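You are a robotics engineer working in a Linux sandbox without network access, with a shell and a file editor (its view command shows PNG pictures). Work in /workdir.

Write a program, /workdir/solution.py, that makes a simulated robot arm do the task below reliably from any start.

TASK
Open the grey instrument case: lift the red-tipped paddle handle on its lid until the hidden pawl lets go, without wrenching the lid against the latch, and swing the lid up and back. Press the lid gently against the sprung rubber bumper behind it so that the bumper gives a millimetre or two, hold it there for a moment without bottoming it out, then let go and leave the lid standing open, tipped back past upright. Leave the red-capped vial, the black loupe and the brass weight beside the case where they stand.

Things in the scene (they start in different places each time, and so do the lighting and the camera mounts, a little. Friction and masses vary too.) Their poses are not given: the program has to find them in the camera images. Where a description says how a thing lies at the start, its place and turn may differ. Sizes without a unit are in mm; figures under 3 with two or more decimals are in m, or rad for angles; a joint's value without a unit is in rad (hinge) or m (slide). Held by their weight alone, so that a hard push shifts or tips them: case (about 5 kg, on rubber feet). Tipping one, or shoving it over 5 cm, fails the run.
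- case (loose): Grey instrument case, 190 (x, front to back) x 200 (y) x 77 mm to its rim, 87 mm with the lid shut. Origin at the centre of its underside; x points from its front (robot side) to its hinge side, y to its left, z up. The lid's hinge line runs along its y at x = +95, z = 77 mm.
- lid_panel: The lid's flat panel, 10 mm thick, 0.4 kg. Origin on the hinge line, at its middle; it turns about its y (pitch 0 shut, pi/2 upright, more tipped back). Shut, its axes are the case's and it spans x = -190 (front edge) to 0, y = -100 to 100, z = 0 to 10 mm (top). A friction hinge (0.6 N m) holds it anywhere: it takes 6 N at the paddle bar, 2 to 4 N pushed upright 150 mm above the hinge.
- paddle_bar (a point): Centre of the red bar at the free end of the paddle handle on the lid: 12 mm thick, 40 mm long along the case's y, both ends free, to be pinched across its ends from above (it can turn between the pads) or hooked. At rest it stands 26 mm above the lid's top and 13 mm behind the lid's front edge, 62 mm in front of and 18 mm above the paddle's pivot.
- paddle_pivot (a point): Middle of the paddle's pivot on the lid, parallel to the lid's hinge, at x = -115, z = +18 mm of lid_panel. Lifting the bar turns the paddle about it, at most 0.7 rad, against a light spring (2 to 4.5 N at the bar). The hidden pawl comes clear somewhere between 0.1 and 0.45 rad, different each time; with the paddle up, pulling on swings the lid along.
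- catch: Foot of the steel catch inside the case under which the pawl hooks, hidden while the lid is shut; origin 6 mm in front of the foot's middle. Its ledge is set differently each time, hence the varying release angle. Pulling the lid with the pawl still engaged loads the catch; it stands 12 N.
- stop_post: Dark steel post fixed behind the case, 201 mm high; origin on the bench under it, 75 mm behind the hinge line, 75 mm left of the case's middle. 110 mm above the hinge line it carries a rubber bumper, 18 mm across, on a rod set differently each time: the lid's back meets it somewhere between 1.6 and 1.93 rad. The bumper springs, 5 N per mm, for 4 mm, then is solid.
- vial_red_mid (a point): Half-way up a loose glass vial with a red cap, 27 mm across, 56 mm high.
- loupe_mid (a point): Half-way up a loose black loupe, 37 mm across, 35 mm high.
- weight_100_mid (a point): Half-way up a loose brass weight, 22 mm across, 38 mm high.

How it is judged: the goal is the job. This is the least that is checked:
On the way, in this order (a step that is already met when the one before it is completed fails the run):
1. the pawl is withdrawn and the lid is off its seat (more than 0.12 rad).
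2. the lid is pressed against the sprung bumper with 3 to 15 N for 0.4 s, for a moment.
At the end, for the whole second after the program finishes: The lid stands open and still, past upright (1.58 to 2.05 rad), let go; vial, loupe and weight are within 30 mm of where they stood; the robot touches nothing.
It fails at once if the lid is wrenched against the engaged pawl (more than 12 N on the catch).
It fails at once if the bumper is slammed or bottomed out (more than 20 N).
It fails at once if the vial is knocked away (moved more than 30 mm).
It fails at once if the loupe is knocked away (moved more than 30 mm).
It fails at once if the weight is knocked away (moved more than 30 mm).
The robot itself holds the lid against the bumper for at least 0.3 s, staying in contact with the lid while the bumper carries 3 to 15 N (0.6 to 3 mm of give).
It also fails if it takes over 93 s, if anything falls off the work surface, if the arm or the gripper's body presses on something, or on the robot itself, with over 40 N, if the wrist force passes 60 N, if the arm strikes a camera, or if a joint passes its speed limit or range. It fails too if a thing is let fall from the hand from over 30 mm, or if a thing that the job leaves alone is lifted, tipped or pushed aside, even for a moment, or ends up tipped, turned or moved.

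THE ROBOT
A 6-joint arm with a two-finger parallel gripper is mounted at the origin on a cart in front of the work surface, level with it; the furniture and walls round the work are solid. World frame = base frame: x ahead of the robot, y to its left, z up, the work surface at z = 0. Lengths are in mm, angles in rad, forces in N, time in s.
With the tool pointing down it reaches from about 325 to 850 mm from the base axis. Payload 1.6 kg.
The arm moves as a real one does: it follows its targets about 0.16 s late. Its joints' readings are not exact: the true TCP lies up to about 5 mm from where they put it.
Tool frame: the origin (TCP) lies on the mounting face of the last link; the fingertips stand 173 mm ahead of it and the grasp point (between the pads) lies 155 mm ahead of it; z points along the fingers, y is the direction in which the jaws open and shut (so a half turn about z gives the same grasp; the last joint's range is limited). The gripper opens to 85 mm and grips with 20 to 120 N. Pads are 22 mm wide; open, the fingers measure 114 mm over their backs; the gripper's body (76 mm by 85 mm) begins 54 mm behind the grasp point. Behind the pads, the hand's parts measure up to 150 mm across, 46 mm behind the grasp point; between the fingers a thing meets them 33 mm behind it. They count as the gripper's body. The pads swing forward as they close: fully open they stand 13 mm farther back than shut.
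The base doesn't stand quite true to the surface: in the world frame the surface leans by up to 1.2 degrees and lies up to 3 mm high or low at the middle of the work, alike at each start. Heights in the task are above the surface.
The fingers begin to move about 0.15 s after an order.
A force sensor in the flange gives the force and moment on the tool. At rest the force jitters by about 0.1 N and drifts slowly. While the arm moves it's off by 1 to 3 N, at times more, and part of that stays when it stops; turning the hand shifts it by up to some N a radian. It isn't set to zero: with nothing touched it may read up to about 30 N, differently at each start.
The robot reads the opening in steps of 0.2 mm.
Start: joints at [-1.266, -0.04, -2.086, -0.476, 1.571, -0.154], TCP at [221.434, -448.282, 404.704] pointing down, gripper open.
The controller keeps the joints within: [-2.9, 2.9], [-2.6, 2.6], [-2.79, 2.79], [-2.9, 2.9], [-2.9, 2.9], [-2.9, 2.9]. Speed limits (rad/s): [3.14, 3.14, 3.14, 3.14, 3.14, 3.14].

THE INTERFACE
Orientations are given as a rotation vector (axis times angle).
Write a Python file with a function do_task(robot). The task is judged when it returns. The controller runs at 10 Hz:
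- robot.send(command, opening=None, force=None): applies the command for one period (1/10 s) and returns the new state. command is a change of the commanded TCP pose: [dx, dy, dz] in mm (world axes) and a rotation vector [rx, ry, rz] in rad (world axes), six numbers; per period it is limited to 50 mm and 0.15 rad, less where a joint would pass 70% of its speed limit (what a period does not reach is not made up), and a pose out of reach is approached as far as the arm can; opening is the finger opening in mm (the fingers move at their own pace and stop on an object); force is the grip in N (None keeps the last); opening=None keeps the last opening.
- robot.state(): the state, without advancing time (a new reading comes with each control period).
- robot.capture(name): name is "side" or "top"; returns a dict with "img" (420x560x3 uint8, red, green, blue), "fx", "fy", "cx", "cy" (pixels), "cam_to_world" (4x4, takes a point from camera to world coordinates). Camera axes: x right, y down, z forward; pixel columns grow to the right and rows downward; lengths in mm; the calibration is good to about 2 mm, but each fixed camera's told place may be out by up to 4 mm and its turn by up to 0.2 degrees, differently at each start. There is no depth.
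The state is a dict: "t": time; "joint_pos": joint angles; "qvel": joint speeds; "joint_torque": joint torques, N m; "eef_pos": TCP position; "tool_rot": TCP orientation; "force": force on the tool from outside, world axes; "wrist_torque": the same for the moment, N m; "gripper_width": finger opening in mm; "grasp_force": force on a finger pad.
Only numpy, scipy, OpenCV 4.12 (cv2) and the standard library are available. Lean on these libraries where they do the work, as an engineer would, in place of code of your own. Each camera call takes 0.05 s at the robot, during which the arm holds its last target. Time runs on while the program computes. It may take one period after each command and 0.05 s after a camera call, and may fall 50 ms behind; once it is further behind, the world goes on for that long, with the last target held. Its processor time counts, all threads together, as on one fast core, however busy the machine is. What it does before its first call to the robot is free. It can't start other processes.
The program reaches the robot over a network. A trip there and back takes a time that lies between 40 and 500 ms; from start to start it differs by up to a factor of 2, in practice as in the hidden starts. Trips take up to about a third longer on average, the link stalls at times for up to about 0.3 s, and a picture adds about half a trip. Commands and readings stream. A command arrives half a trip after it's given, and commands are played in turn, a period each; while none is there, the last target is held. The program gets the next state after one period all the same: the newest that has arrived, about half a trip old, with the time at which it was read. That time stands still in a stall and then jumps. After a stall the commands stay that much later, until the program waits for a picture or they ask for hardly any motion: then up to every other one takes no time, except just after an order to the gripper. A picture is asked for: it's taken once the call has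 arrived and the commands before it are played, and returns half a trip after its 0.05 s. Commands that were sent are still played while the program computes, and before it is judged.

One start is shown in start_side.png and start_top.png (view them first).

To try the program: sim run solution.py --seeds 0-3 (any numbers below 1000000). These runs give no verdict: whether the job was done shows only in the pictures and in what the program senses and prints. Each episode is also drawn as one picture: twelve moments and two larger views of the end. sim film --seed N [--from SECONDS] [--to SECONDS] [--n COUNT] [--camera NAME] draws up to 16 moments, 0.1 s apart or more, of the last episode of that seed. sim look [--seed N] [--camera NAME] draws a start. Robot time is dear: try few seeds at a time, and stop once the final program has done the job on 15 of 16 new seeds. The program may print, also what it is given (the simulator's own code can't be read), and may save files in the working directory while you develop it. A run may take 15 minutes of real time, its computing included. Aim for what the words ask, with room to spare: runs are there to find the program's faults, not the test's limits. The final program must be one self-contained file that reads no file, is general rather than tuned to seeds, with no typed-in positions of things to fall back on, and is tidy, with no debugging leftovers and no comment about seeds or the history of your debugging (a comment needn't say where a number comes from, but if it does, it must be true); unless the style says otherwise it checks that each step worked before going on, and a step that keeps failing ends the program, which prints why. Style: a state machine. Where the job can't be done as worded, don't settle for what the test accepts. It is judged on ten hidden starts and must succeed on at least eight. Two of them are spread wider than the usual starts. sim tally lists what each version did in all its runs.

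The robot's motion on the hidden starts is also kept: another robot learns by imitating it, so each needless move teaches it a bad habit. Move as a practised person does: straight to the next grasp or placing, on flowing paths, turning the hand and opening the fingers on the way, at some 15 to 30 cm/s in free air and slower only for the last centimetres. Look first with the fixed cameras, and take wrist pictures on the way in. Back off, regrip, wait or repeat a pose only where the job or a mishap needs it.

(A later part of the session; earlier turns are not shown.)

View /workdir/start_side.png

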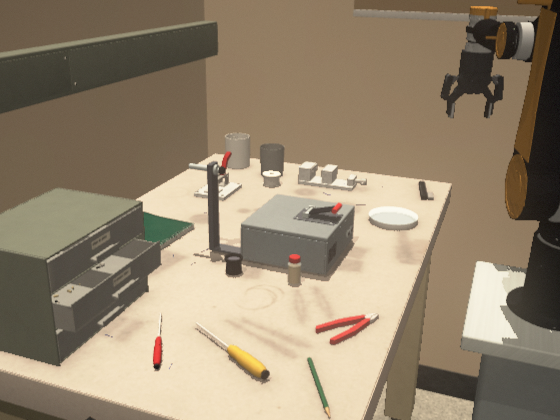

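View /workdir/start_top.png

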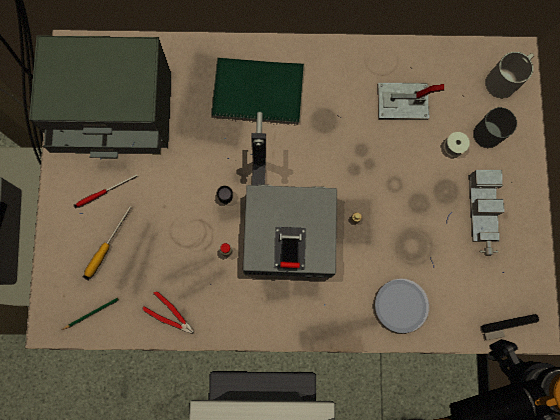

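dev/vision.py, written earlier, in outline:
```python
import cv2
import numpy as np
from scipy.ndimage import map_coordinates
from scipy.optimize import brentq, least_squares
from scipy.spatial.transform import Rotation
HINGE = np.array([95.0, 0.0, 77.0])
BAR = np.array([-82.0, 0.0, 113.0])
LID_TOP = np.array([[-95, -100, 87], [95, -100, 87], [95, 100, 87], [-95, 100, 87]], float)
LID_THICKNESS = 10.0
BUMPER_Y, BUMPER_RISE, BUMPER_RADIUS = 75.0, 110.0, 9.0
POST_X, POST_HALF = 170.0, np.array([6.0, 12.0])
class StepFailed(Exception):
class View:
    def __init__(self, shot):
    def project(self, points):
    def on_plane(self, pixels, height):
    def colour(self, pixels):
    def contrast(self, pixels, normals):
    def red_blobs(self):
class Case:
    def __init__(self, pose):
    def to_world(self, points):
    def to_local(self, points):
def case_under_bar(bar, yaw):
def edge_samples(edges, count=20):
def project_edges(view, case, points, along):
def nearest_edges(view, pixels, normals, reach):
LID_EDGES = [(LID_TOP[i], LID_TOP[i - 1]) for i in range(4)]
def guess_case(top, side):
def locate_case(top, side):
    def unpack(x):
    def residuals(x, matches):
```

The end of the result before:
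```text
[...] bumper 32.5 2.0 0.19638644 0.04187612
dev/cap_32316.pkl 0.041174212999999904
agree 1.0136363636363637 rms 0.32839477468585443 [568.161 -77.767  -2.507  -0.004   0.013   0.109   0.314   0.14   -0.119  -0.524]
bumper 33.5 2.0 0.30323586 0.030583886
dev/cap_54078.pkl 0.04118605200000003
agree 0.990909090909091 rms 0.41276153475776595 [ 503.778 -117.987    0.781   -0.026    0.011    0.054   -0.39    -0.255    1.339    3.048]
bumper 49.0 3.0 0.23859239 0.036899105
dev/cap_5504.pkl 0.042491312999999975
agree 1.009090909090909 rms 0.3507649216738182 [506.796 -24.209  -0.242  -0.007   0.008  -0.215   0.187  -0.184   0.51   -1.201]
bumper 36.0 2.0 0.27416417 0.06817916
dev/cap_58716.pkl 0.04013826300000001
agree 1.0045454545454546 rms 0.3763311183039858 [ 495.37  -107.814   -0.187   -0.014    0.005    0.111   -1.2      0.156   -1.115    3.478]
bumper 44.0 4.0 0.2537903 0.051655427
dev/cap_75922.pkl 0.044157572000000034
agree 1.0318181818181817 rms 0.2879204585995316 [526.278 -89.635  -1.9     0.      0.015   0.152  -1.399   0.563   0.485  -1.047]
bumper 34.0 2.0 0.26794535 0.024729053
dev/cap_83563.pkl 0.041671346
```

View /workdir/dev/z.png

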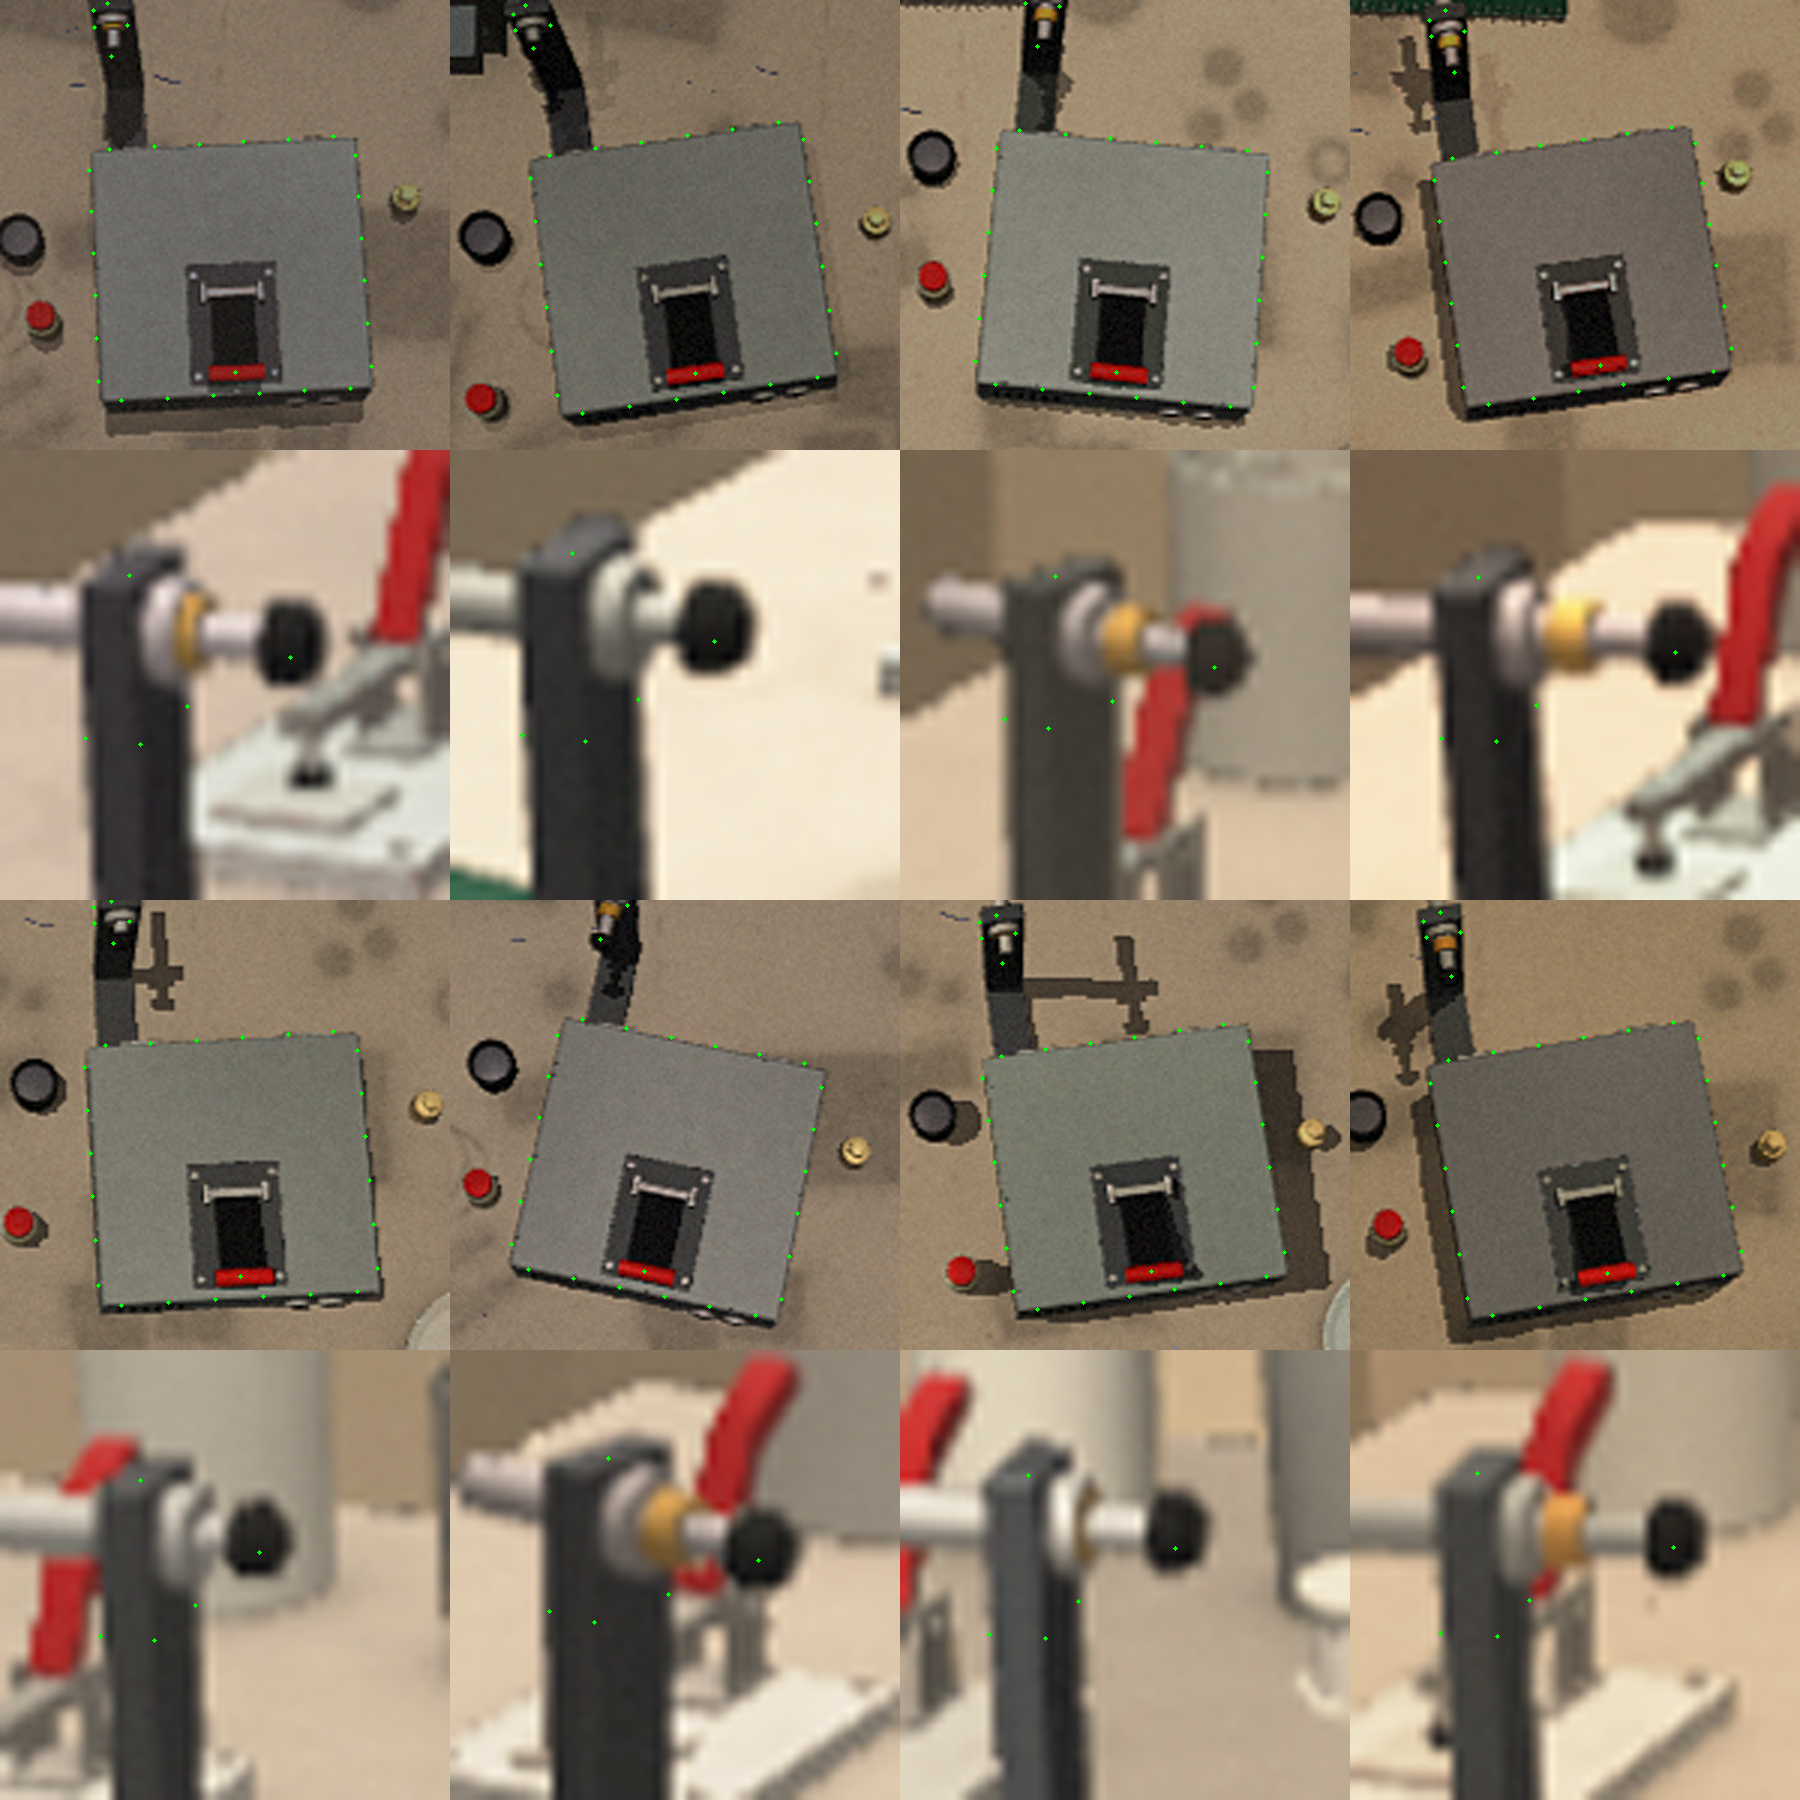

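```bash
cd /workdir; cat > dev/logwrap.py <<'E'


import pickle as _pk
_real_do_task = do_task
class _Proxy:
    def __init__(s, r): s.r=r; s.log=[]; s.caps=[]; s.sum=np.zeros(3); s.marks={}
    def state(s): return s.r.state()
    def send(s, c, opening=None, force=None):
        st=s.r.send(c, opening=opening, force=force); s.sum=s.sum+np.array(c[:3]); s.log.append((s.sum, st, _TAG[0])); return st
    def capture(s, n):
        c=s.r.capture(n); s.caps.append((n,len(s.log),c,s.r.state())); return c
_TAG=['']
_INFO={}
def do_task(robot):
    p=_Proxy(robot); s0=robot.state()
    try: _real_do_task(p)
    finally:
        name='/workdir/dev/log_%d.pkl'%(p.caps[0][2]['img'].sum()%100000)
        print(name); _pk.dump(dict(s0=s0,log=p.log,caps=p.caps,info=_INFO),open(name,'wb'))
E
cat > dev/exp1_body.py <<'E'

def turn(v, a):
    c,s=np.cos(a),np.sin(a); return np.array([c*v[0]+s*v[2],v[1],-s*v[0]+c*v[2]])
def bar_at(lid,pad): return HINGE+turn(np.array([-115,0,18.])+turn(np.array([-62,0,18.]),pad),lid)
def do_task(robot):
    top,side=View(robot.capture('top')),View(robot.capture('side'))
    case=locate_case(top,side); b=locate_bumper(side,case); _INFO.update(pose=case.pose,b=b,shift=(top.shift,side.shift))
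    s=robot.state(); cur=[s['eef_pos'].copy(),Rotation.from_rotvec(s['tool_rot'])]
    def go(p,R,**k):
        tcp=p-R.apply([0,0,158.]); st=robot.send([*(tcp-cur[0]),*(R*cur[1].inv()).as_rotvec()],**k); cur[:]=tcp,R; return st
    ease=lambda n:(1-np.cos(np.pi*np.arange(1,n+1)/n))/2
    R0=cur[1]; p0=cur[0]+R0.apply([0,0,158.]); R1=Rotation.from_matrix(case.rot@np.diag([1.,-1,-1]))
    g=case.to_world(BAR); dR=(R1*R0.inv()).as_rotvec()
    _TAG[0]='app'
    for u in ease(30):
        P=[p0,p0+(g-p0)*[.4,.4,0],g+[0,0,130],g+[0,0,30]]
        go((1-u)**3*P[0]+3*u*(1-u)**2*P[1]+3*u*u*(1-u)*P[2]+u**3*P[3],Rotation.from_rotvec(dR*u)*R0,opening=70)
    for i in range(3): go(g+[0,0,30],R1)
    robot.capture('side'); robot.capture('top')
    for u in ease(8): go(g+[0,0,30*(1-u)],R1)
    for i in range(4): go(g,R1)
    robot.capture('side')
    _TAG[0]='close'
    for i in range(12): go(g,R1,opening=20,force=25)
    robot.capture('side')
    _TAG[0]='paddle'
    for u in ease(20): go(case.to_world(bar_at(0,.56*u)),R1)
    for i in range(4): go(case.to_world(bar_at(0,.56)),R1)
    _TAG[0]='swing'
    for u in ease(35): go(case.to_world(bar_at(1.35*u,.56)),R1)
    e=case.to_world(bar_at(1.35,.56))
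    for i in range(5): go(e,R1)
    robot.capture('side')
    _TAG[0]='open'
    for i in range(8): go(e,R1,opening=62)
    robot.capture('side')
    for u in ease(8): go(e+[0,0,50*u],R1)
    for u in ease(15): go(e+[-100*u,-200*u,50],R1)
    for i in range(4): go(e+[-100,-200,50],R1)
    robot.capture('side');robot.capture('top')
E
cat dev/vision.py dev/exp1_body.py dev/logwrap.py > dev/exp1.py; sim run dev/exp1.py --seeds 0
cat > dev/show.py <<'E'
import pickle,sys,numpy as np
from scipy.spatial.transform import Rotation as Ro
np.set_printoptions(suppress=True,linewidth=200,precision=1,floatmode='fixed',sign=' ')
d=pickle.load(open(sys.argv[1],'rb')); s0=d['s0']; R=Ro.from_euler('xyz',d['info']['pose'][3:]).as_matrix(); o=d['info']['pose'][:3]
for i,(c,s,tag) in enumerate(d['log']):
    if len(sys.argv)>2 and tag not in sys.argv[2:]: continue
    print(i,tag,'%.2f'%s['t'],'cmd',(c+s0['eef_pos']-o)@R,'pos',(s['eef_pos']-o)@R,'F',(s['force']-s0['force'])@R,'w %.1f g %.0f'%(s['gripper_width'],s['grasp_force']))
E
python3 dev/show.py dev/log_*.pkl
```

```text
seed 0: ran (18.62 s, 0.05 s of it while the program computed)
  peaks (forces smoothed over 0.04 s; joint_speed as a share of its limit): {'wrist_N': 14.93, 'joint_speed': 0.19}
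  printed:
    agree 0.990909090909091 rms 0.41276153475776595 [ 5.03778e+02 -1.17987e+02  7.81000e-01 -2.60000e-02  1.10000e-02
      5.40000e-02 -3.90000e-01 -2.55000e-01  1.33900e+00  3.04800e+00]
    bumper 49.0 3.0 0.23859239 0.036899105
    /workdir/dev/log_5504.pkl
seed 0 drawn, picture: /workdir/pics/film_11_0.png
1 run
0 app 0.45 cmd [-304.1 -323.2  390.9] pos [-304.8 -324.3  390.9] F [ 0.2 -0.1  0.2] w 85.3 g 0
1 app 0.55 cmd [-301.9 -320.1  391.0] pos [-304.9 -324.2  391.0] F [-0.2 -0.3 -0.3] w 85.3 g 0
2 app 0.65 cmd [-298.2 -314.8  391.2] pos [-304.2 -323.5  391.9] F [-0.3  0.2  0.4] w 76.6 g 0
3 app 0.75 cmd [-293.0 -307.4  391.4] pos [-302.0 -320.9  392.4] F [-1.1 -0.4  0.4] w 69.9 g 0
4 app 0.85 cmd [-286.4 -297.8  391.7] pos [-298.4 -316.0  392.7] F [-0.3 -1.0  0.1] w 69.9 g 0
5 app 0.95 cmd [-278.2 -286.2  392.0] pos [-293.3 -309.1  393.0] F [-1.3 -1.1 -0.6] w 69.9 g 0
6 app 1.05 cmd [-268.7 -272.5  392.4] pos [-286.9 -300.1  393.5] F [-1.2 -0.1 -0.2] w 69.9 g 0
7 app 1.15 cmd [-257.7 -256.8  392.6] pos [-278.9 -289.0  394.0] F [-0.7 -0.1 -0.2] w 69.9 g 0
8 app 1.25 cmd [-245.6 -239.4  392.8] pos [-269.6 -275.8  394.3] F [-2.1 -0.1 -0.1] w 69.9 g 0
9 app 1.35 cmd [-232.5 -220.5  392.7] pos [-259.0 -260.8  394.6] F [-2.4  0.8 -1.7] w 69.9 g 0
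10 app 1.45 cmd [-218.5 -200.4  392.3] pos [-247.2 -243.9  394.7] F [-2.6 -1.2 -0.4] w 69.9 g 0
11 app 1.55 cmd [-204.0 -179.4  391.4] pos [-234.3 -225.5  394.7] F [-2.9  0.9  0.0] w 69.9 g 0
12 app 1.65 cmd [-189.2 -158.1  390.0] pos [-220.6 -205.9  394.3] F [-2.8  1.3  0.8] w 69.9 g 0
13 app 1.75 cmd [-174.5 -136.9  387.9] pos [-206.4 -185.3  393.5] F [-3.7  1.2 -0.8] w 69.9 g 0
14 app 1.85 cmd [-160.3 -116.2  385.0] pos [-191.8 -164.2  391.8] F [-3.2 -0.2 -0.9] w 69.9 g 0
15 app 1.95 cmd [-146.7  -96.6  381.3] pos [-177.2 -143.1  389.9] F [-2.9 -0.0 -0.9] w 69.9 g 0
16 app 2.05 cmd [-134.2  -78.4  376.7] pos [-162.9 -122.1  387.3] F [-3.6 -0.3 -0.3] w 69.9 g 0
17 app 2.15 cmd [-122.9  -61.9  371.2] pos [-149.0 -101.6  384.6] F [-5.5  1.6 -0.7] w 69.9 g 0
18 app 2.25 cmd [-113.1  -47.4  364.8] pos [-136.5  -83.0  380.4] F [-5.9 -0.6  0.8] w 69.9 g 0
19 app 2.35 cmd [-104.7  -35.1  357.8] pos [-125.1  -66.1  375.1] F [-6.5 -0.9 -0.7] w 69.9 g 0
20 app 2.45 cmd [-97.9 -25.1 350.3] pos [-115.0  -51.1  369.1] F [-7.3  0.0 -0.6] w 69.9 g 0
21 app 2.55 cmd [-92.6 -17.1 342.4] pos [-106.4  -38.2  362.3] F [-7.6 -1.4 -0.4] w 69.9 g 0
22 app 2.65 cmd [-88.7 -11.1 334.5] pos [-99.2 -27.4 355.0] F [-7.4 -1.6 -0.3] w 69.9 g 0
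23 app 2.75 cmd [-85.9  -6.9 326.8] pos [-93.5 -18.8 347.2] F [-7.9 -1.0 -1.1] w 69.9 g 0
24 app 2.85 cmd [-84.2  -4.1 319.7] pos [-89.2 -12.2 339.4] F [-8.4 -3.1  0.1] w 69.9 g 0
25 app 2.95 cmd [-83.1  -2.4 313.4] pos [-86.1  -7.3 331.8] F [-8.3 -2.2  0.3] w 69.9 g 0
26 app 3.05 cmd [-82.6  -1.4 308.2] pos [-84.0  -4.0 324.6] F [-8.7 -3.3  0.2] w 69.9 g 0
27 app 3.15 cmd [-82.4  -1.0 304.2] pos [-82.7  -2.1 318.0] F [-8.9 -2.9 -1.0] w 69.9 g 0
28 app 3.25 cmd [-82.3  -0.8 301.8] pos [-82.0  -1.3 312.2] F [-9.2 -3.3  0.1] w 69.9 g 0
29 app 3.35 cmd [-82.3  -0.8 301.0] pos [-81.7  -1.1 307.7] F [-9.8 -3.8 -0.0] w 69.9 g 0
30 app 3.45 cmd [-82.3  -0.8 301.0] pos [-81.6  -1.1 304.8] F [-9.9 -3.1 -0.1] w 69.9 g 0
31 app 3.55 cmd [-82.3  -0.8 301.0] pos [-81.6  -1.2 303.3] F [-9.6 -3.2 -0.5] w 69.9 g 0
32 app 3.65 cmd [-82.3  -0.8 301.0] pos [-81.7  -1.4 302.9] F [-9.8 -3.0 -0.5] w 69.9 g 0
33 app 4.08 cmd [-82.3  -0.8 299.9] pos [-81.6  -1.2 302.7] F [-9.9 -3.2 -0.5] w 69.9 g 0
34 app 4.18 cmd [-82.3  -0.7 296.6] pos [-81.6  -1.2 302.6] F [-9.8 -3.3 -0.6] w 69.9 g 0
35 app 4.28 cmd [-82.2  -0.5 291.8] pos [-81.5  -1.1 301.5] F [-9.4 -3.2 -0.5] w 69.9 g 0
36 app 4.38 cmd [-82.2  -0.4 286.0] pos [-81.5  -1.0 298.7] F [-10.3  -3.1  -0.5] w 69.9 g 0
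37 app 4.48 cmd [-82.1  -0.2 280.3] pos [-81.5  -0.9 294.3] F [-9.6 -2.8 -0.2] w 69.9 g 0
38 app 4.58 cmd [-82.1  -0.1 275.4] pos [-81.4  -0.8 289.0] F [-9.3 -3.3 -0.4] w 69.9 g 0
39 app 4.68 cmd [-82.0  -0.0 272.2] pos [-81.4  -0.7 283.4] F [-10.2  -4.2   0.2] w 69.9 g 0
40 app 4.78 cmd [-82.0  -0.0 271.0] pos [-81.3  -0.5 278.6] F [-9.9 -3.6 -0.8] w 69.9 g 0
41 app 4.88 cmd [-82.0  -0.0 271.0] pos [-81.4  -0.7 275.1] F [-9.5 -3.4 -0.3] w 69.9 g 0
42 app 4.98 cmd [-82.0  -0.0 271.0] pos [-81.4  -0.8 273.4] F [-9.4 -3.2 -0.6] w 69.9 g 0
43 app 5.08 cmd [-82.0  -0.0 271.0] pos [-81.3  -0.7 272.9] F [-9.6 -3.3 -0.4] w 69.9 g 0
44 app 5.18 cmd [-82.0  -0.0 271.0] pos [-81.3  -0.5 272.8] F [-9.6 -3.3 -0.5] w 69.9 g 0
45 close 5.45 cmd [-82.0  -0.0 271.0] pos [-81.3  -0.4 272.7] F [-9.8 -3.3 -0.1] w 69.9 g 0
46 close 5.55 cmd [-82.0  -0.0 271.0] pos [-81.3  -0.4 272.7] F [-9.7 -3.6  0.1] w 69.9 g 0
47 close 5.65 cmd [-82.0  -0.0 271.0] pos [-81.3  -0.4 272.7] F [-10.0  -3.3  -0.0] w 60.7 g 0
48 close 5.75 cmd [-82.0  -0.0 271.0] pos [-81.3  -0.5 272.9] F [-10.6 -11.2   0.4] w 45.8 g 1
49 close 5.85 cmd [-82.0  -0.0 271.0] pos [-81.4  -1.3 273.6] F [-11.1 -14.7   4.7] w 39.1 g 28
50 close 5.95 cmd [-82.0  -0.0 271.0] pos [-81.4  -1.3 273.6] F [-10.8 -14.4   4.7] w 39.1 g 28
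51 close 6.05 cmd [-82.0  -0.0 271.0] pos [-81.4  -1.3 273.5] F [-11.0 -14.6   4.9] w 39.1 g 28
52 close 6.15 cmd [-82.0  -0.0 271.0] pos [-81.4  -1.3 273.5] F [-10.6 -14.5   4.6] w 39.1 g 28
53 close 6.25 cmd [-82.0  -0.0 271.0] pos [-81.4  -1.3 273.5] F [-10.9 -14.2   4.8] w 39.1 g 28
54 close 6.35 cmd [-82.0  -0.0 271.0] pos [-81.4  -1.4 273.6] F [-10.8 -14.2   5.0] w 39.1 g 28
55 close 6.45 cmd [-82.0  -0.0 271.0] pos [-81.4  -1.4 273.6] F [-11.0 -14.3   4.7] w 39.1 g 28
56 close 6.55 cmd [-82.0  -0.0 271.0] pos [-81.4  -1.3 273.5] F [-10.8 -14.4   4.8] w 39.1 g 28
57 paddle 6.83 cmd [-82.0  -0.0 271.2] pos [-81.4  -1.3 273.6] F [-10.7 -14.3   4.9] w 39.1 g 28
58 paddle 6.92 cmd [-81.8  -0.0 271.9] pos [-81.4  -1.4 273.6] F [-10.9 -14.1   4.5] w 39.1 g 28
59 paddle 7.03 cmd [-81.4  -0.0 272.9] pos [-81.4  -1.4 273.5] F [-10.9 -14.3   4.4] w 39.1 g 28
60 paddle 7.12 cmd [-81.0  -0.0 274.3] pos [-81.3  -1.4 273.7] F [-10.1 -14.7   2.7] w 39.1 g 28
61 paddle 7.22 cmd [-80.3  -0.0 276.0] pos [-81.1  -1.5 274.0] F [ -5.6 -14.6  -3.8] w 39.1 g 27
62 paddle 7.33 cmd [-79.5  -0.0 278.0] pos [-80.9  -1.6 274.7] F [ -4.0 -12.6  -5.0] w 39.1 g 27
63 paddle 7.42 cmd [-78.6  -0.0 280.3] pos [-80.4  -1.6 276.0] F [ -4.1 -13.0  -6.9] w 39.1 g 27
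64 paddle 7.53 cmd [-77.4  -0.0 282.6] pos [-79.8  -1.6 277.5] F [ -4.4 -12.0  -7.5] w 39.1 g 27
65 paddle 7.62 cmd [-76.1  -0.0 285.0] pos [-79.0  -1.5 279.2] F [ -5.7 -12.1  -8.7] w 39.1 g 27
66 paddle 7.72 cmd [-74.6  -0.0 287.5] pos [-78.1  -1.5 281.0] F [ -7.6 -12.4  -8.4] w 39.1 g 27
67 paddle 7.83 cmd [-73.1  -0.0 289.8] pos [-77.0  -1.5 283.2] F [ -9.1 -12.9  -7.7] w 39.1 g 27
68 paddle 7.92 cmd [-71.5  -0.0 292.0] pos [-75.7  -1.6 285.4] F [-10.7 -13.0  -6.8] w 39.1 g 27
69 paddle 8.03 cmd [-69.8  -0.0 294.1] pos [-74.3  -1.6 287.6] F [-12.1 -13.5  -6.6] w 39.1 g 27
70 paddle 8.12 cmd [-68.3  -0.0 295.9] pos [-72.8  -1.7 289.7] F [-13.6 -13.4  -5.7] w 39.1 g 27
71 paddle 8.22 cmd [-66.8  -0.0 297.5] pos [-71.3  -1.8 291.7] F [-14.6 -13.5  -5.0] w 39.1 g 27
72 paddle 8.32 cmd [-65.5  -0.0 298.8] pos [-69.8  -1.8 293.5] F [-14.0 -14.2  -5.2] w 39.1 g 27
73 paddle 8.43 cmd [-64.4  -0.0 299.9] pos [-68.3  -1.8 295.1] F [-16.2 -13.7  -4.4] w 39.1 g 27
74 paddle 8.53 cmd [-63.6  -0.0 300.6] pos [-67.0  -1.9 296.5] F [-16.6 -13.0  -4.0] w 39.1 g 26
75 paddle 8.62 cmd [-63.2  -0.0 301.1] pos [-65.9  -1.9 297.6] F [-17.0 -14.0  -3.8] w 39.1 g 26
76 paddle 8.72 cmd [-63.0  -0.0 301.2] pos [-65.1  -1.9 298.4] F [-16.4 -13.7  -3.6] w 39.1 g 26
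77 paddle 8.82 cmd [-63.0  -0.0 301.2] pos [-64.5  -1.9 298.9] F [-16.2 -13.4  -4.3] w 39.1 g 26
78 paddle 8.93 cmd [-63.0  -0.0 301.2] pos [-64.2  -2.0 299.2] F [-17.5 -13.3  -2.7] w 39.1 g 26
79 paddle 9.03 cmd [-63.0  -0.0 301.2] pos [-64.2  -1.9 299.2] F [-17.4 -13.4  -3.0] w 39.1 g 26
80 paddle 9.12 cmd [-63.0  -0.0 301.2] pos [-64.1  -1.9 299.3] F [-17.5 -13.1  -2.8] w 39.1 g 26
81 swing 9.22 cmd [-62.8  -0.0 301.6] pos [-64.2  -2.0 299.3] F [-17.6 -13.6  -3.2] w 39.1 g 26
82 swing 9.32 cmd [-62.3  -0.0 302.9] pos [-64.1  -2.0 299.3] F [-16.9 -13.2  -3.7] w 39.1 g 26
83 swing 9.43 cmd [-61.3  -0.0 305.0] pos [-63.8  -2.0 299.7] F [-12.7 -13.7  -7.0] w 39.1 g 26
84 swing 9.53 cmd [-60.0  -0.0 307.9] pos [-63.3  -2.0 300.8] F [-12.6 -14.3  -7.6] w 39.1 g 26
85 swing 9.62 cmd [-58.2  -0.0 311.6] pos [-62.5  -2.0 302.6] F [-11.7 -14.4  -7.0] w 39.1 g 26
86 swing 9.72 cmd [-56.0  -0.0 316.0] pos [-61.2  -2.0 305.2] F [-12.8 -14.6  -8.0] w 39.1 g 26
87 swing 9.82 cmd [-53.2  -0.0 321.0] pos [-59.6  -2.1 308.6] F [-12.4 -14.5  -7.2] w 39.1 g 26
88 swing 9.93 cmd [-49.8  -0.0 326.5] pos [-57.4  -2.0 312.6] F [-13.4 -13.9  -6.9] w 39.1 g 26
89 swing 10.03 cmd [-45.9  -0.0 332.5] pos [-54.7  -2.1 317.4] F [-13.6 -13.4  -8.4] w 39.1 g 26
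90 swing 10.12 cmd [-41.3  -0.0 338.8] pos [-51.5  -2.2 322.7] F [-13.3 -14.0  -7.2] w 39.1 g 26
91 swing 10.22 cmd [-36.0  -0.0 345.3] pos [-47.7  -2.3 328.5] F [-15.1 -14.6  -6.2] w 39.1 g 26
92 swing 10.32 cmd [-30.1  -0.0 352.0] pos [-43.2  -2.5 334.6] F [-14.2 -15.3  -5.9] w 39.1 g 26
93 swing 10.43 cmd [-23.5  -0.0 358.7] pos [-38.1  -2.6 341.0] F [-14.3 -15.6  -5.6] w 38.9 g 26
94 swing 10.53 cmd [-16.4  -0.0 365.2] pos [-32.5  -2.7 348.0] F [-14.5 -15.6  -5.9] w 38.9 g 26
95 swing 10.62 cmd [ -8.6  -0.0 371.4] pos [-26.2  -2.6 355.4] F [-13.8 -16.2  -5.5] w 38.9 g 26
96 swing 10.72 cmd [ -0.3  -0.0 377.4] pos [-19.2  -2.8 362.1] F [-14.3 -16.4  -5.2] w 38.9 g 26
97 swing 10.82 cmd [  8.5  -0.0 382.9] pos [-11.7  -3.0 368.5] F [-15.8 -17.5  -4.9] w 38.9 g 26
98 swing 10.93 cmd [ 17.6  -0.0 387.8] pos [ -3.5  -3.2 374.6] F [-15.6 -17.2  -4.8] w 38.9 g 26
99 swing 11.03 cmd [ 27.0  -0.0 392.2] pos [  5.1  -3.3 380.3] F [-15.6 -17.5  -3.2] w 38.9 g 25
100 swing 11.12 cmd [ 36.4  -0.0 396.0] pos [ 14.1  -3.5 385.5] F [-16.4 -16.8  -3.1] w 38.6 g 25
101 swing 11.22 cmd [ 45.9  -0.0 399.1] pos [ 23.4  -3.6 390.1] F [-15.8 -16.1  -2.5] w 38.6 g 25
102 swing 11.32 cmd [ 55.3  -0.0 401.6] pos [ 32.8  -3.7 394.2] F [-17.2 -16.7  -2.4] w 38.6 g 25
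103 swing 11.43 cmd [ 64.5  -0.0 403.6] pos [ 42.3  -3.8 397.6] F [-15.7 -17.3  -3.1] w 38.6 g 25
104 swing 11.53 cmd [ 73.3  -0.0 404.9] pos [ 51.7  -4.0 400.5] F [-16.2 -16.5  -1.6] w 38.4 g 25
105 swing 11.62 cmd [ 81.6  -0.0 405.8] pos [ 60.8  -4.1 402.8] F [-16.3 -16.7  -0.1] w 38.4 g 25
106 swing 11.72 cmd [ 89.4  -0.0 406.2] pos [ 69.7  -4.2 404.5] F [-15.4 -17.0   0.7] w 38.4 g 25
107 swing 11.82 cmd [ 96.6  -0.0 406.3] pos [ 78.2  -4.3 405.7] F [-16.3 -17.0   0.9] w 38.4 g 25
108 swing 11.93 cmd [103.0  -0.0 406.1] pos [ 86.1  -4.4 406.3] F [-14.8 -17.1   0.8] w 38.2 g 25
109 swing 12.03 cmd [108.7  -0.0 405.7] pos [ 93.5  -4.5 406.8] F [-15.2 -17.4  -0.1] w 38.2 g 25
110 swing 12.12 cmd [113.6  -0.0 405.3] pos [100.1  -4.7 406.8] F [-14.3 -17.2   1.2] w 38.2 g 25
111 swing 12.22 cmd [117.7  -0.0 404.8] pos [106.0  -4.6 406.5] F [-15.0 -15.2   2.2] w 38.2 g 25
112 swing 12.32 cmd [120.9  -0.0 404.3] pos [111.2  -4.5 406.2] F [-14.7 -15.1   1.9] w 38.0 g 25
113 swing 12.43 cmd [123.1  -0.0 404.0] pos [115.5  -4.6 406.0] F [-14.5 -15.2   1.6] w 38.0 g 25
114 swing 12.53 cmd [124.5  -0.0 403.7] pos [118.9  -4.6 405.6] F [-14.2 -15.1   2.2] w 38.0 g 25
115 swing 12.62 cmd [125.0  -0.0 403.7] pos [121.4  -4.6 405.3] F [-14.1 -15.5   2.4] w 38.0 g 25
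116 swing 12.72 cmd [125.0  -0.0 403.7] pos [123.1  -4.6 405.1] F [-14.1 -15.4   2.7] w 38.0 g 25
117 swing 12.82 cmd [125.0  -0.0 403.7] pos [123.9  -4.6 405.0] F [-13.6 -15.3   2.5] w 38.0 g 25
118 swing 12.93 cmd [125.0  -0.0 403.7] pos [124.1  -4.6 404.9] F [-13.9 -15.6   2.5] w 38.0 g 25
119 swing 13.03 cmd [125.0  -0.0 403.7] pos [124.2  -4.6 404.9] F [-13.8 -15.9   2.5] w 38.0 g 25
120 swing 13.12 cmd [125.0  -0.0 403.7] pos [124.2  -4.6 405.0] F [-13.8 -15.7   2.6] w 38.0 g 25
121 open 13.39 cmd [125.0  -0.0 403.7] pos [124.2  -4.6 404.8] F [-13.5 -15.6   2.8] w 38.0 g 25
122 open 13.49 cmd [125.0  -0.0 403.7] pos [124.3  -4.6 404.9] F [-14.0 -15.5   2.6] w 38.0 g 25
123 open 13.59 cmd [125.0  -0.0 403.7] pos [124.6  -3.1 404.4] F [-9.1 -3.7 -0.9] w 47.4 g 0
124 open 13.69 cmd [125.0  -0.0 403.7] pos [ 125.5    0.6  404.3] F [-9.0 -1.5  0.0] w 61.4 g 0
125 open 13.79 cmd [125.0  -0.0 403.7] pos [ 125.7    1.2  404.5] F [-9.8 -3.7 -0.5] w 62.1 g 0
126 open 13.89 cmd [125.0  -0.0 403.7] pos [ 125.9    1.4  404.8] F [-9.4 -3.1 -0.6] w 62.1 g 0
127 open 13.99 cmd [125.0  -0.0 403.7] pos [ 126.0    1.4  405.0] F [-9.8 -3.3  0.0] w 62.1 g 0
128 open 14.09 cmd [125.0  -0.0 403.7] pos [ 126.0    1.4  405.2] F [-9.8 -3.2 -0.5] w 62.1 g 0
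129 open 14.36 cmd [124.9  -0.1 405.6] pos [ 126.1    1.4  405.3] F [-10.0  -3.2  -0.5] w 62.1 g 0
130 open 14.46 cmd [124.9  -0.2 411.0] pos [ 126.1    1.4  405.4] F [-9.7 -3.4 -0.5] w 62.1 g 0
131 open 14.56 cmd [124.8  -0.4 419.1] pos [ 126.4    1.3  406.0] F [-9.7 -3.6 -0.8] w 62.1 g 0
132 open 14.66 cmd [124.7  -0.7 428.6] pos [ 126.4    0.9  410.1] F [-10.1  -3.2  -1.3] w 62.1 g 0
133 open 14.76 cmd [124.6  -0.9 438.2] pos [ 126.2    0.3  418.1] F [-9.6 -3.3 -0.7] w 62.1 g 0
134 open 14.86 cmd [124.5  -1.1 446.3] pos [125.9  -0.3 427.6] F [-10.3  -3.7  -1.3] w 62.1 g 0
135 open 14.96 cmd [124.5  -1.2 451.7] pos [125.6  -1.0 437.1] F [-10.1  -3.1   0.0] w 62.1 g 0
136 open 15.06 cmd [124.4  -1.3 453.6] pos [125.4  -1.4 445.4] F [-9.9 -2.9  0.1] w 62.1 g 0
137 open 15.16 cmd [123.2  -3.4 453.6] pos [125.3  -1.8 451.3] F [-10.2  -3.1  -0.6] w 62.1 g 0
138 open 15.26 cmd [119.6  -9.7 453.4] pos [125.0  -1.9 454.1] F [-9.7 -3.3 -0.5] w 62.1 g 0
139 open 15.36 cmd [113.9 -19.8 453.0] pos [124.0  -3.7 455.3] F [-9.2 -3.3 -1.4] w 62.1 g 0
140 open 15.46 cmd [106.1 -33.4 452.6] pos [121.1  -9.4 456.2] F [-8.9 -2.0  0.5] w 62.1 g 0
141 open 15.56 cmd [ 96.8 -49.8 452.1] pos [115.8 -18.6 455.2] F [-9.2 -3.9 -0.3] w 62.1 g 0
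142 open 15.66 cmd [ 86.2 -68.4 451.5] pos [108.5 -31.3 454.7] F [-7.7 -3.5 -1.3] w 62.1 g 0
143 open 15.76 cmd [ 74.9 -88.2 450.9] pos [ 99.7 -47.0 454.1] F [-7.8 -2.7 -0.8] w 62.1 g 0
144 open 15.86 cmd [  63.3 -108.5  450.2] pos [ 89.6 -64.8 453.5] F [-8.6 -2.3 -1.1] w 62.1 g 0
145 open 15.96 cmd [  52.0 -128.4  449.6] pos [ 78.7 -84.1 452.9] F [-9.0 -2.5 -1.0] w 62.1 g 0
146 open 16.06 cmd [  41.4 -146.9  449.0] pos [  67.3 -104.1  452.3] F [-8.3 -3.7 -0.3] w 62.1 g 0
147 open 16.16 cmd [  32.1 -163.4  448.5] pos [  55.8 -124.1  451.6] F [-9.3 -3.1 -0.3] w 62.1 g 0
148 open 16.26 cmd [  24.3 -176.9  448.1] pos [  44.6 -143.8  451.0] F [-9.5 -3.8 -1.2] w 62.1 g 0
149 open 16.36 cmd [  18.5 -187.1  447.8] pos [  35.0 -160.5  450.5] F [-8.7 -4.3 -0.9] w 62.1 g 0
150 open 16.46 cmd [  14.9 -193.4  447.6] pos [  26.9 -174.3  450.0] F [-10.1  -4.0   0.2] w 62.1 g 0
151 open 16.56 cmd [  13.7 -195.5  447.5] pos [  20.8 -184.6  449.8] F [-10.1  -3.7  -0.7] w 62.1 g 0
152 open 16.66 cmd [  13.7 -195.5  447.5] pos [  16.8 -191.2  449.7] F [-9.9 -3.3 -0.2] w 62.1 g 0
153 open 16.76 cmd [  13.7 -195.5  447.5] pos [  14.9 -194.3  449.7] F [-9.8 -2.8 -0.6] w 62.1 g 0
154 open 16.86 cmd [  13.7 -195.5  447.5] pos [  14.3 -195.1  449.7] F [-9.2 -3.2 -0.5] w 62.1 g 0
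155 open 16.96 cmd [  13.7 -195.5  447.5] pos [  14.3 -195.3  449.5] F [-9.5 -3.4 -0.6] w 62.1 g 0
```

View /workdir/pics/film_11_0.png

```bash
cd /workdir; cat > dev/caps.py <<'E'
import pickle,sys,cv2,numpy as np
d=pickle.load(open(sys.argv[1],'rb'))
T=[]
for n,i,c,s in d['caps'][2:]:
    im=c['img'][85:265,220:400] if n=='side' else c['img'][110:290,240:420]
    T.append(cv2.resize(im[...,::-1],None,fx=3,fy=3,interpolation=cv2.INTER_CUBIC))
while len(T)%3: T.append(T[0]*0)
cv2.imwrite('dev/z.png',np.vstack([np.hstack(T[i:i+3]) for i in range(0,len(T),3)]))
E
python3 dev/caps.py dev/log_5504.pkl
```

View /workdir/dev/z.png

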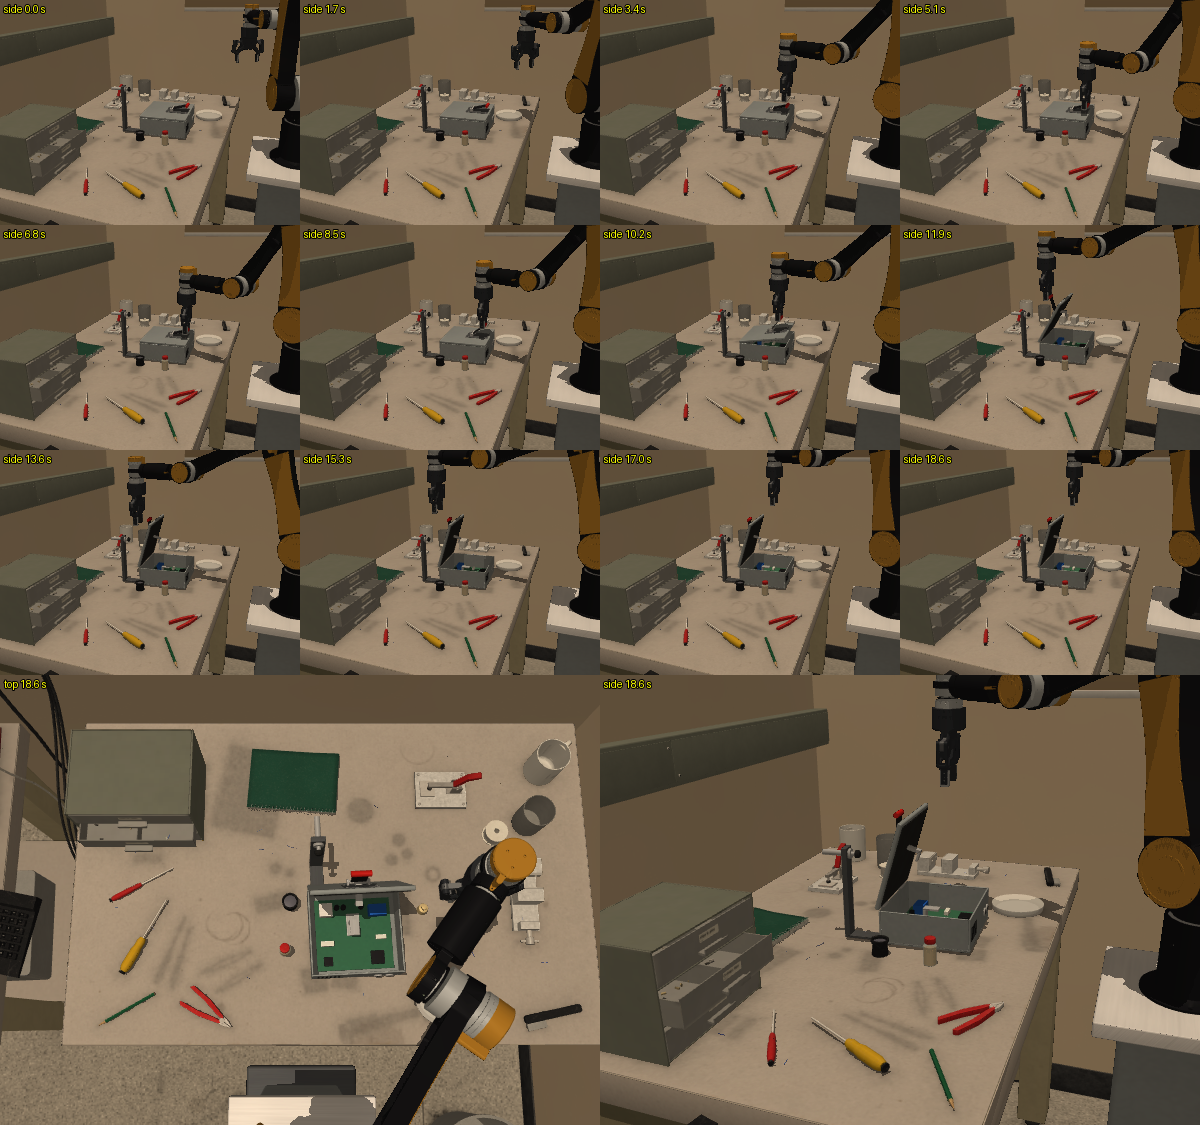

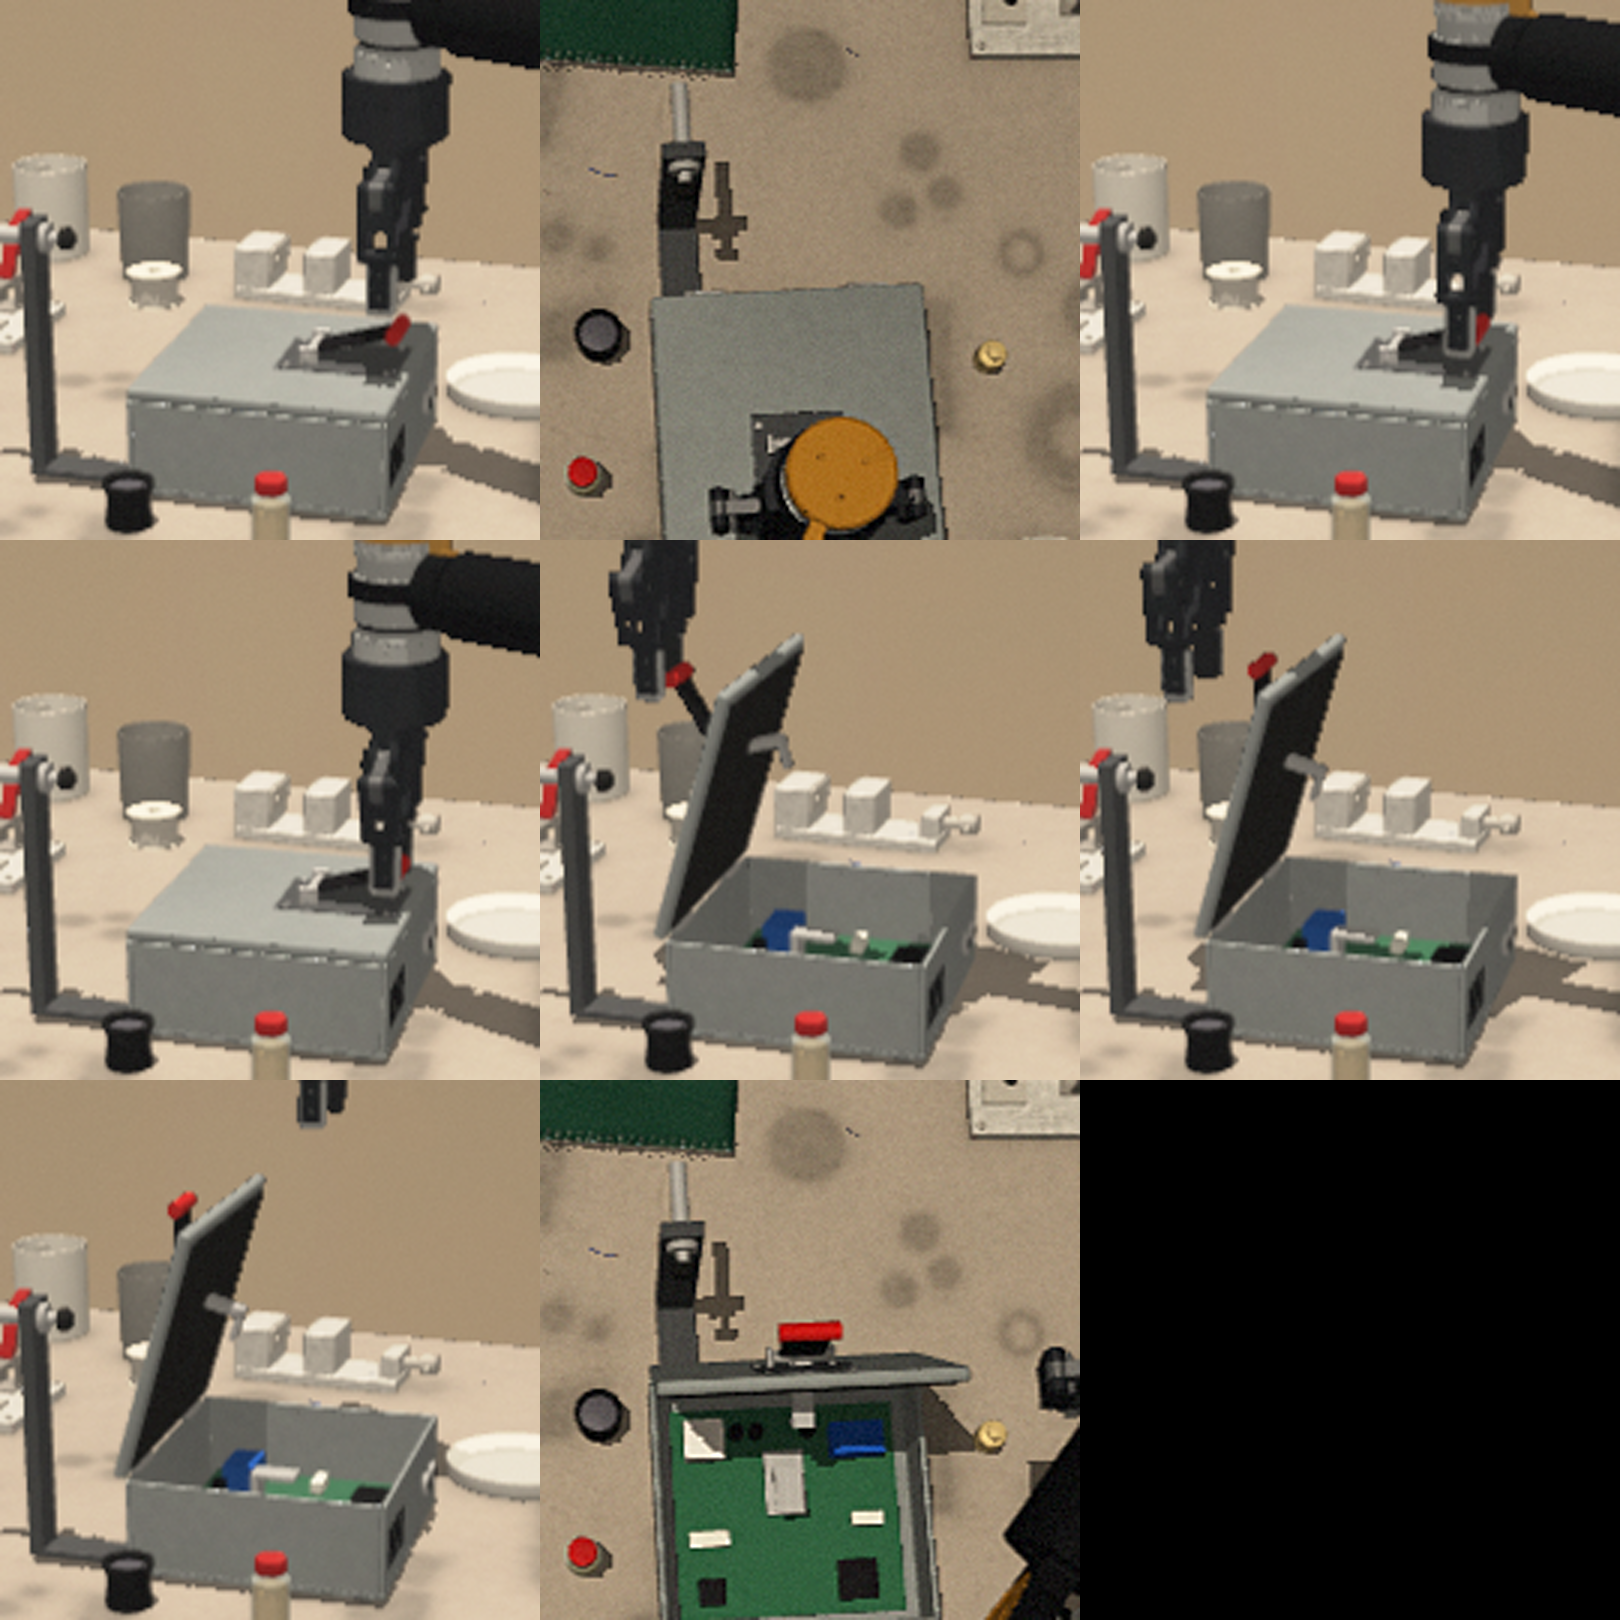

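```bash
cd /workdir; cat > dev/caps2.py <<'E'
import pickle,sys,cv2,numpy as np
sys.path.insert(0,'dev')
from vision import *
T=[]
for f in sys.argv[1:]:
  d=pickle.load(open(f,'rb'))
  for n,i,c,s in d['caps'][2:]:
    if n!='side': continue
    v=View(c); v.shift=d['info']['shift'][1]
    R=Rotation.from_rotvec(s['tool_rot']); w=s['gripper_width']
    tip=173-13*(w/85)**2
    P=np.array([[x,y,z] for x in(-11,11) for y in (-w/2-7,-w/2,w/2) for z in (tip,)]+[[0,-20,158],[0,20,158]])
    W=s['eef_pos']+R.apply(P); q=v.project(W); p=np.round(q[-2:].mean(0)).astype(int)-[25,30]
    im=cv2.resize(v.img[p[1]:p[1]+50,p[0]:p[0]+50,::-1],None,fx=10,fy=10,interpolation=cv2.INTER_CUBIC)
    im=(255*(im/255)**.6).astype(np.uint8)
    for k,a in enumerate(q): cv2.circle(im,tuple(np.round((a-p+.5)*10).astype(int).tolist()),3,(0,255,0) if k<6 else (255,255,0),-1)
    T.append(im)
while len(T)%3: T.append(T[0]*0)
cv2.imwrite('dev/z.png',np.vstack([np.hstack(T[i:i+3]) for i in range(0,len(T),3)]))
E
python3 dev/caps2.py dev/log_5504.pkl
```

View /workdir/dev/z.png

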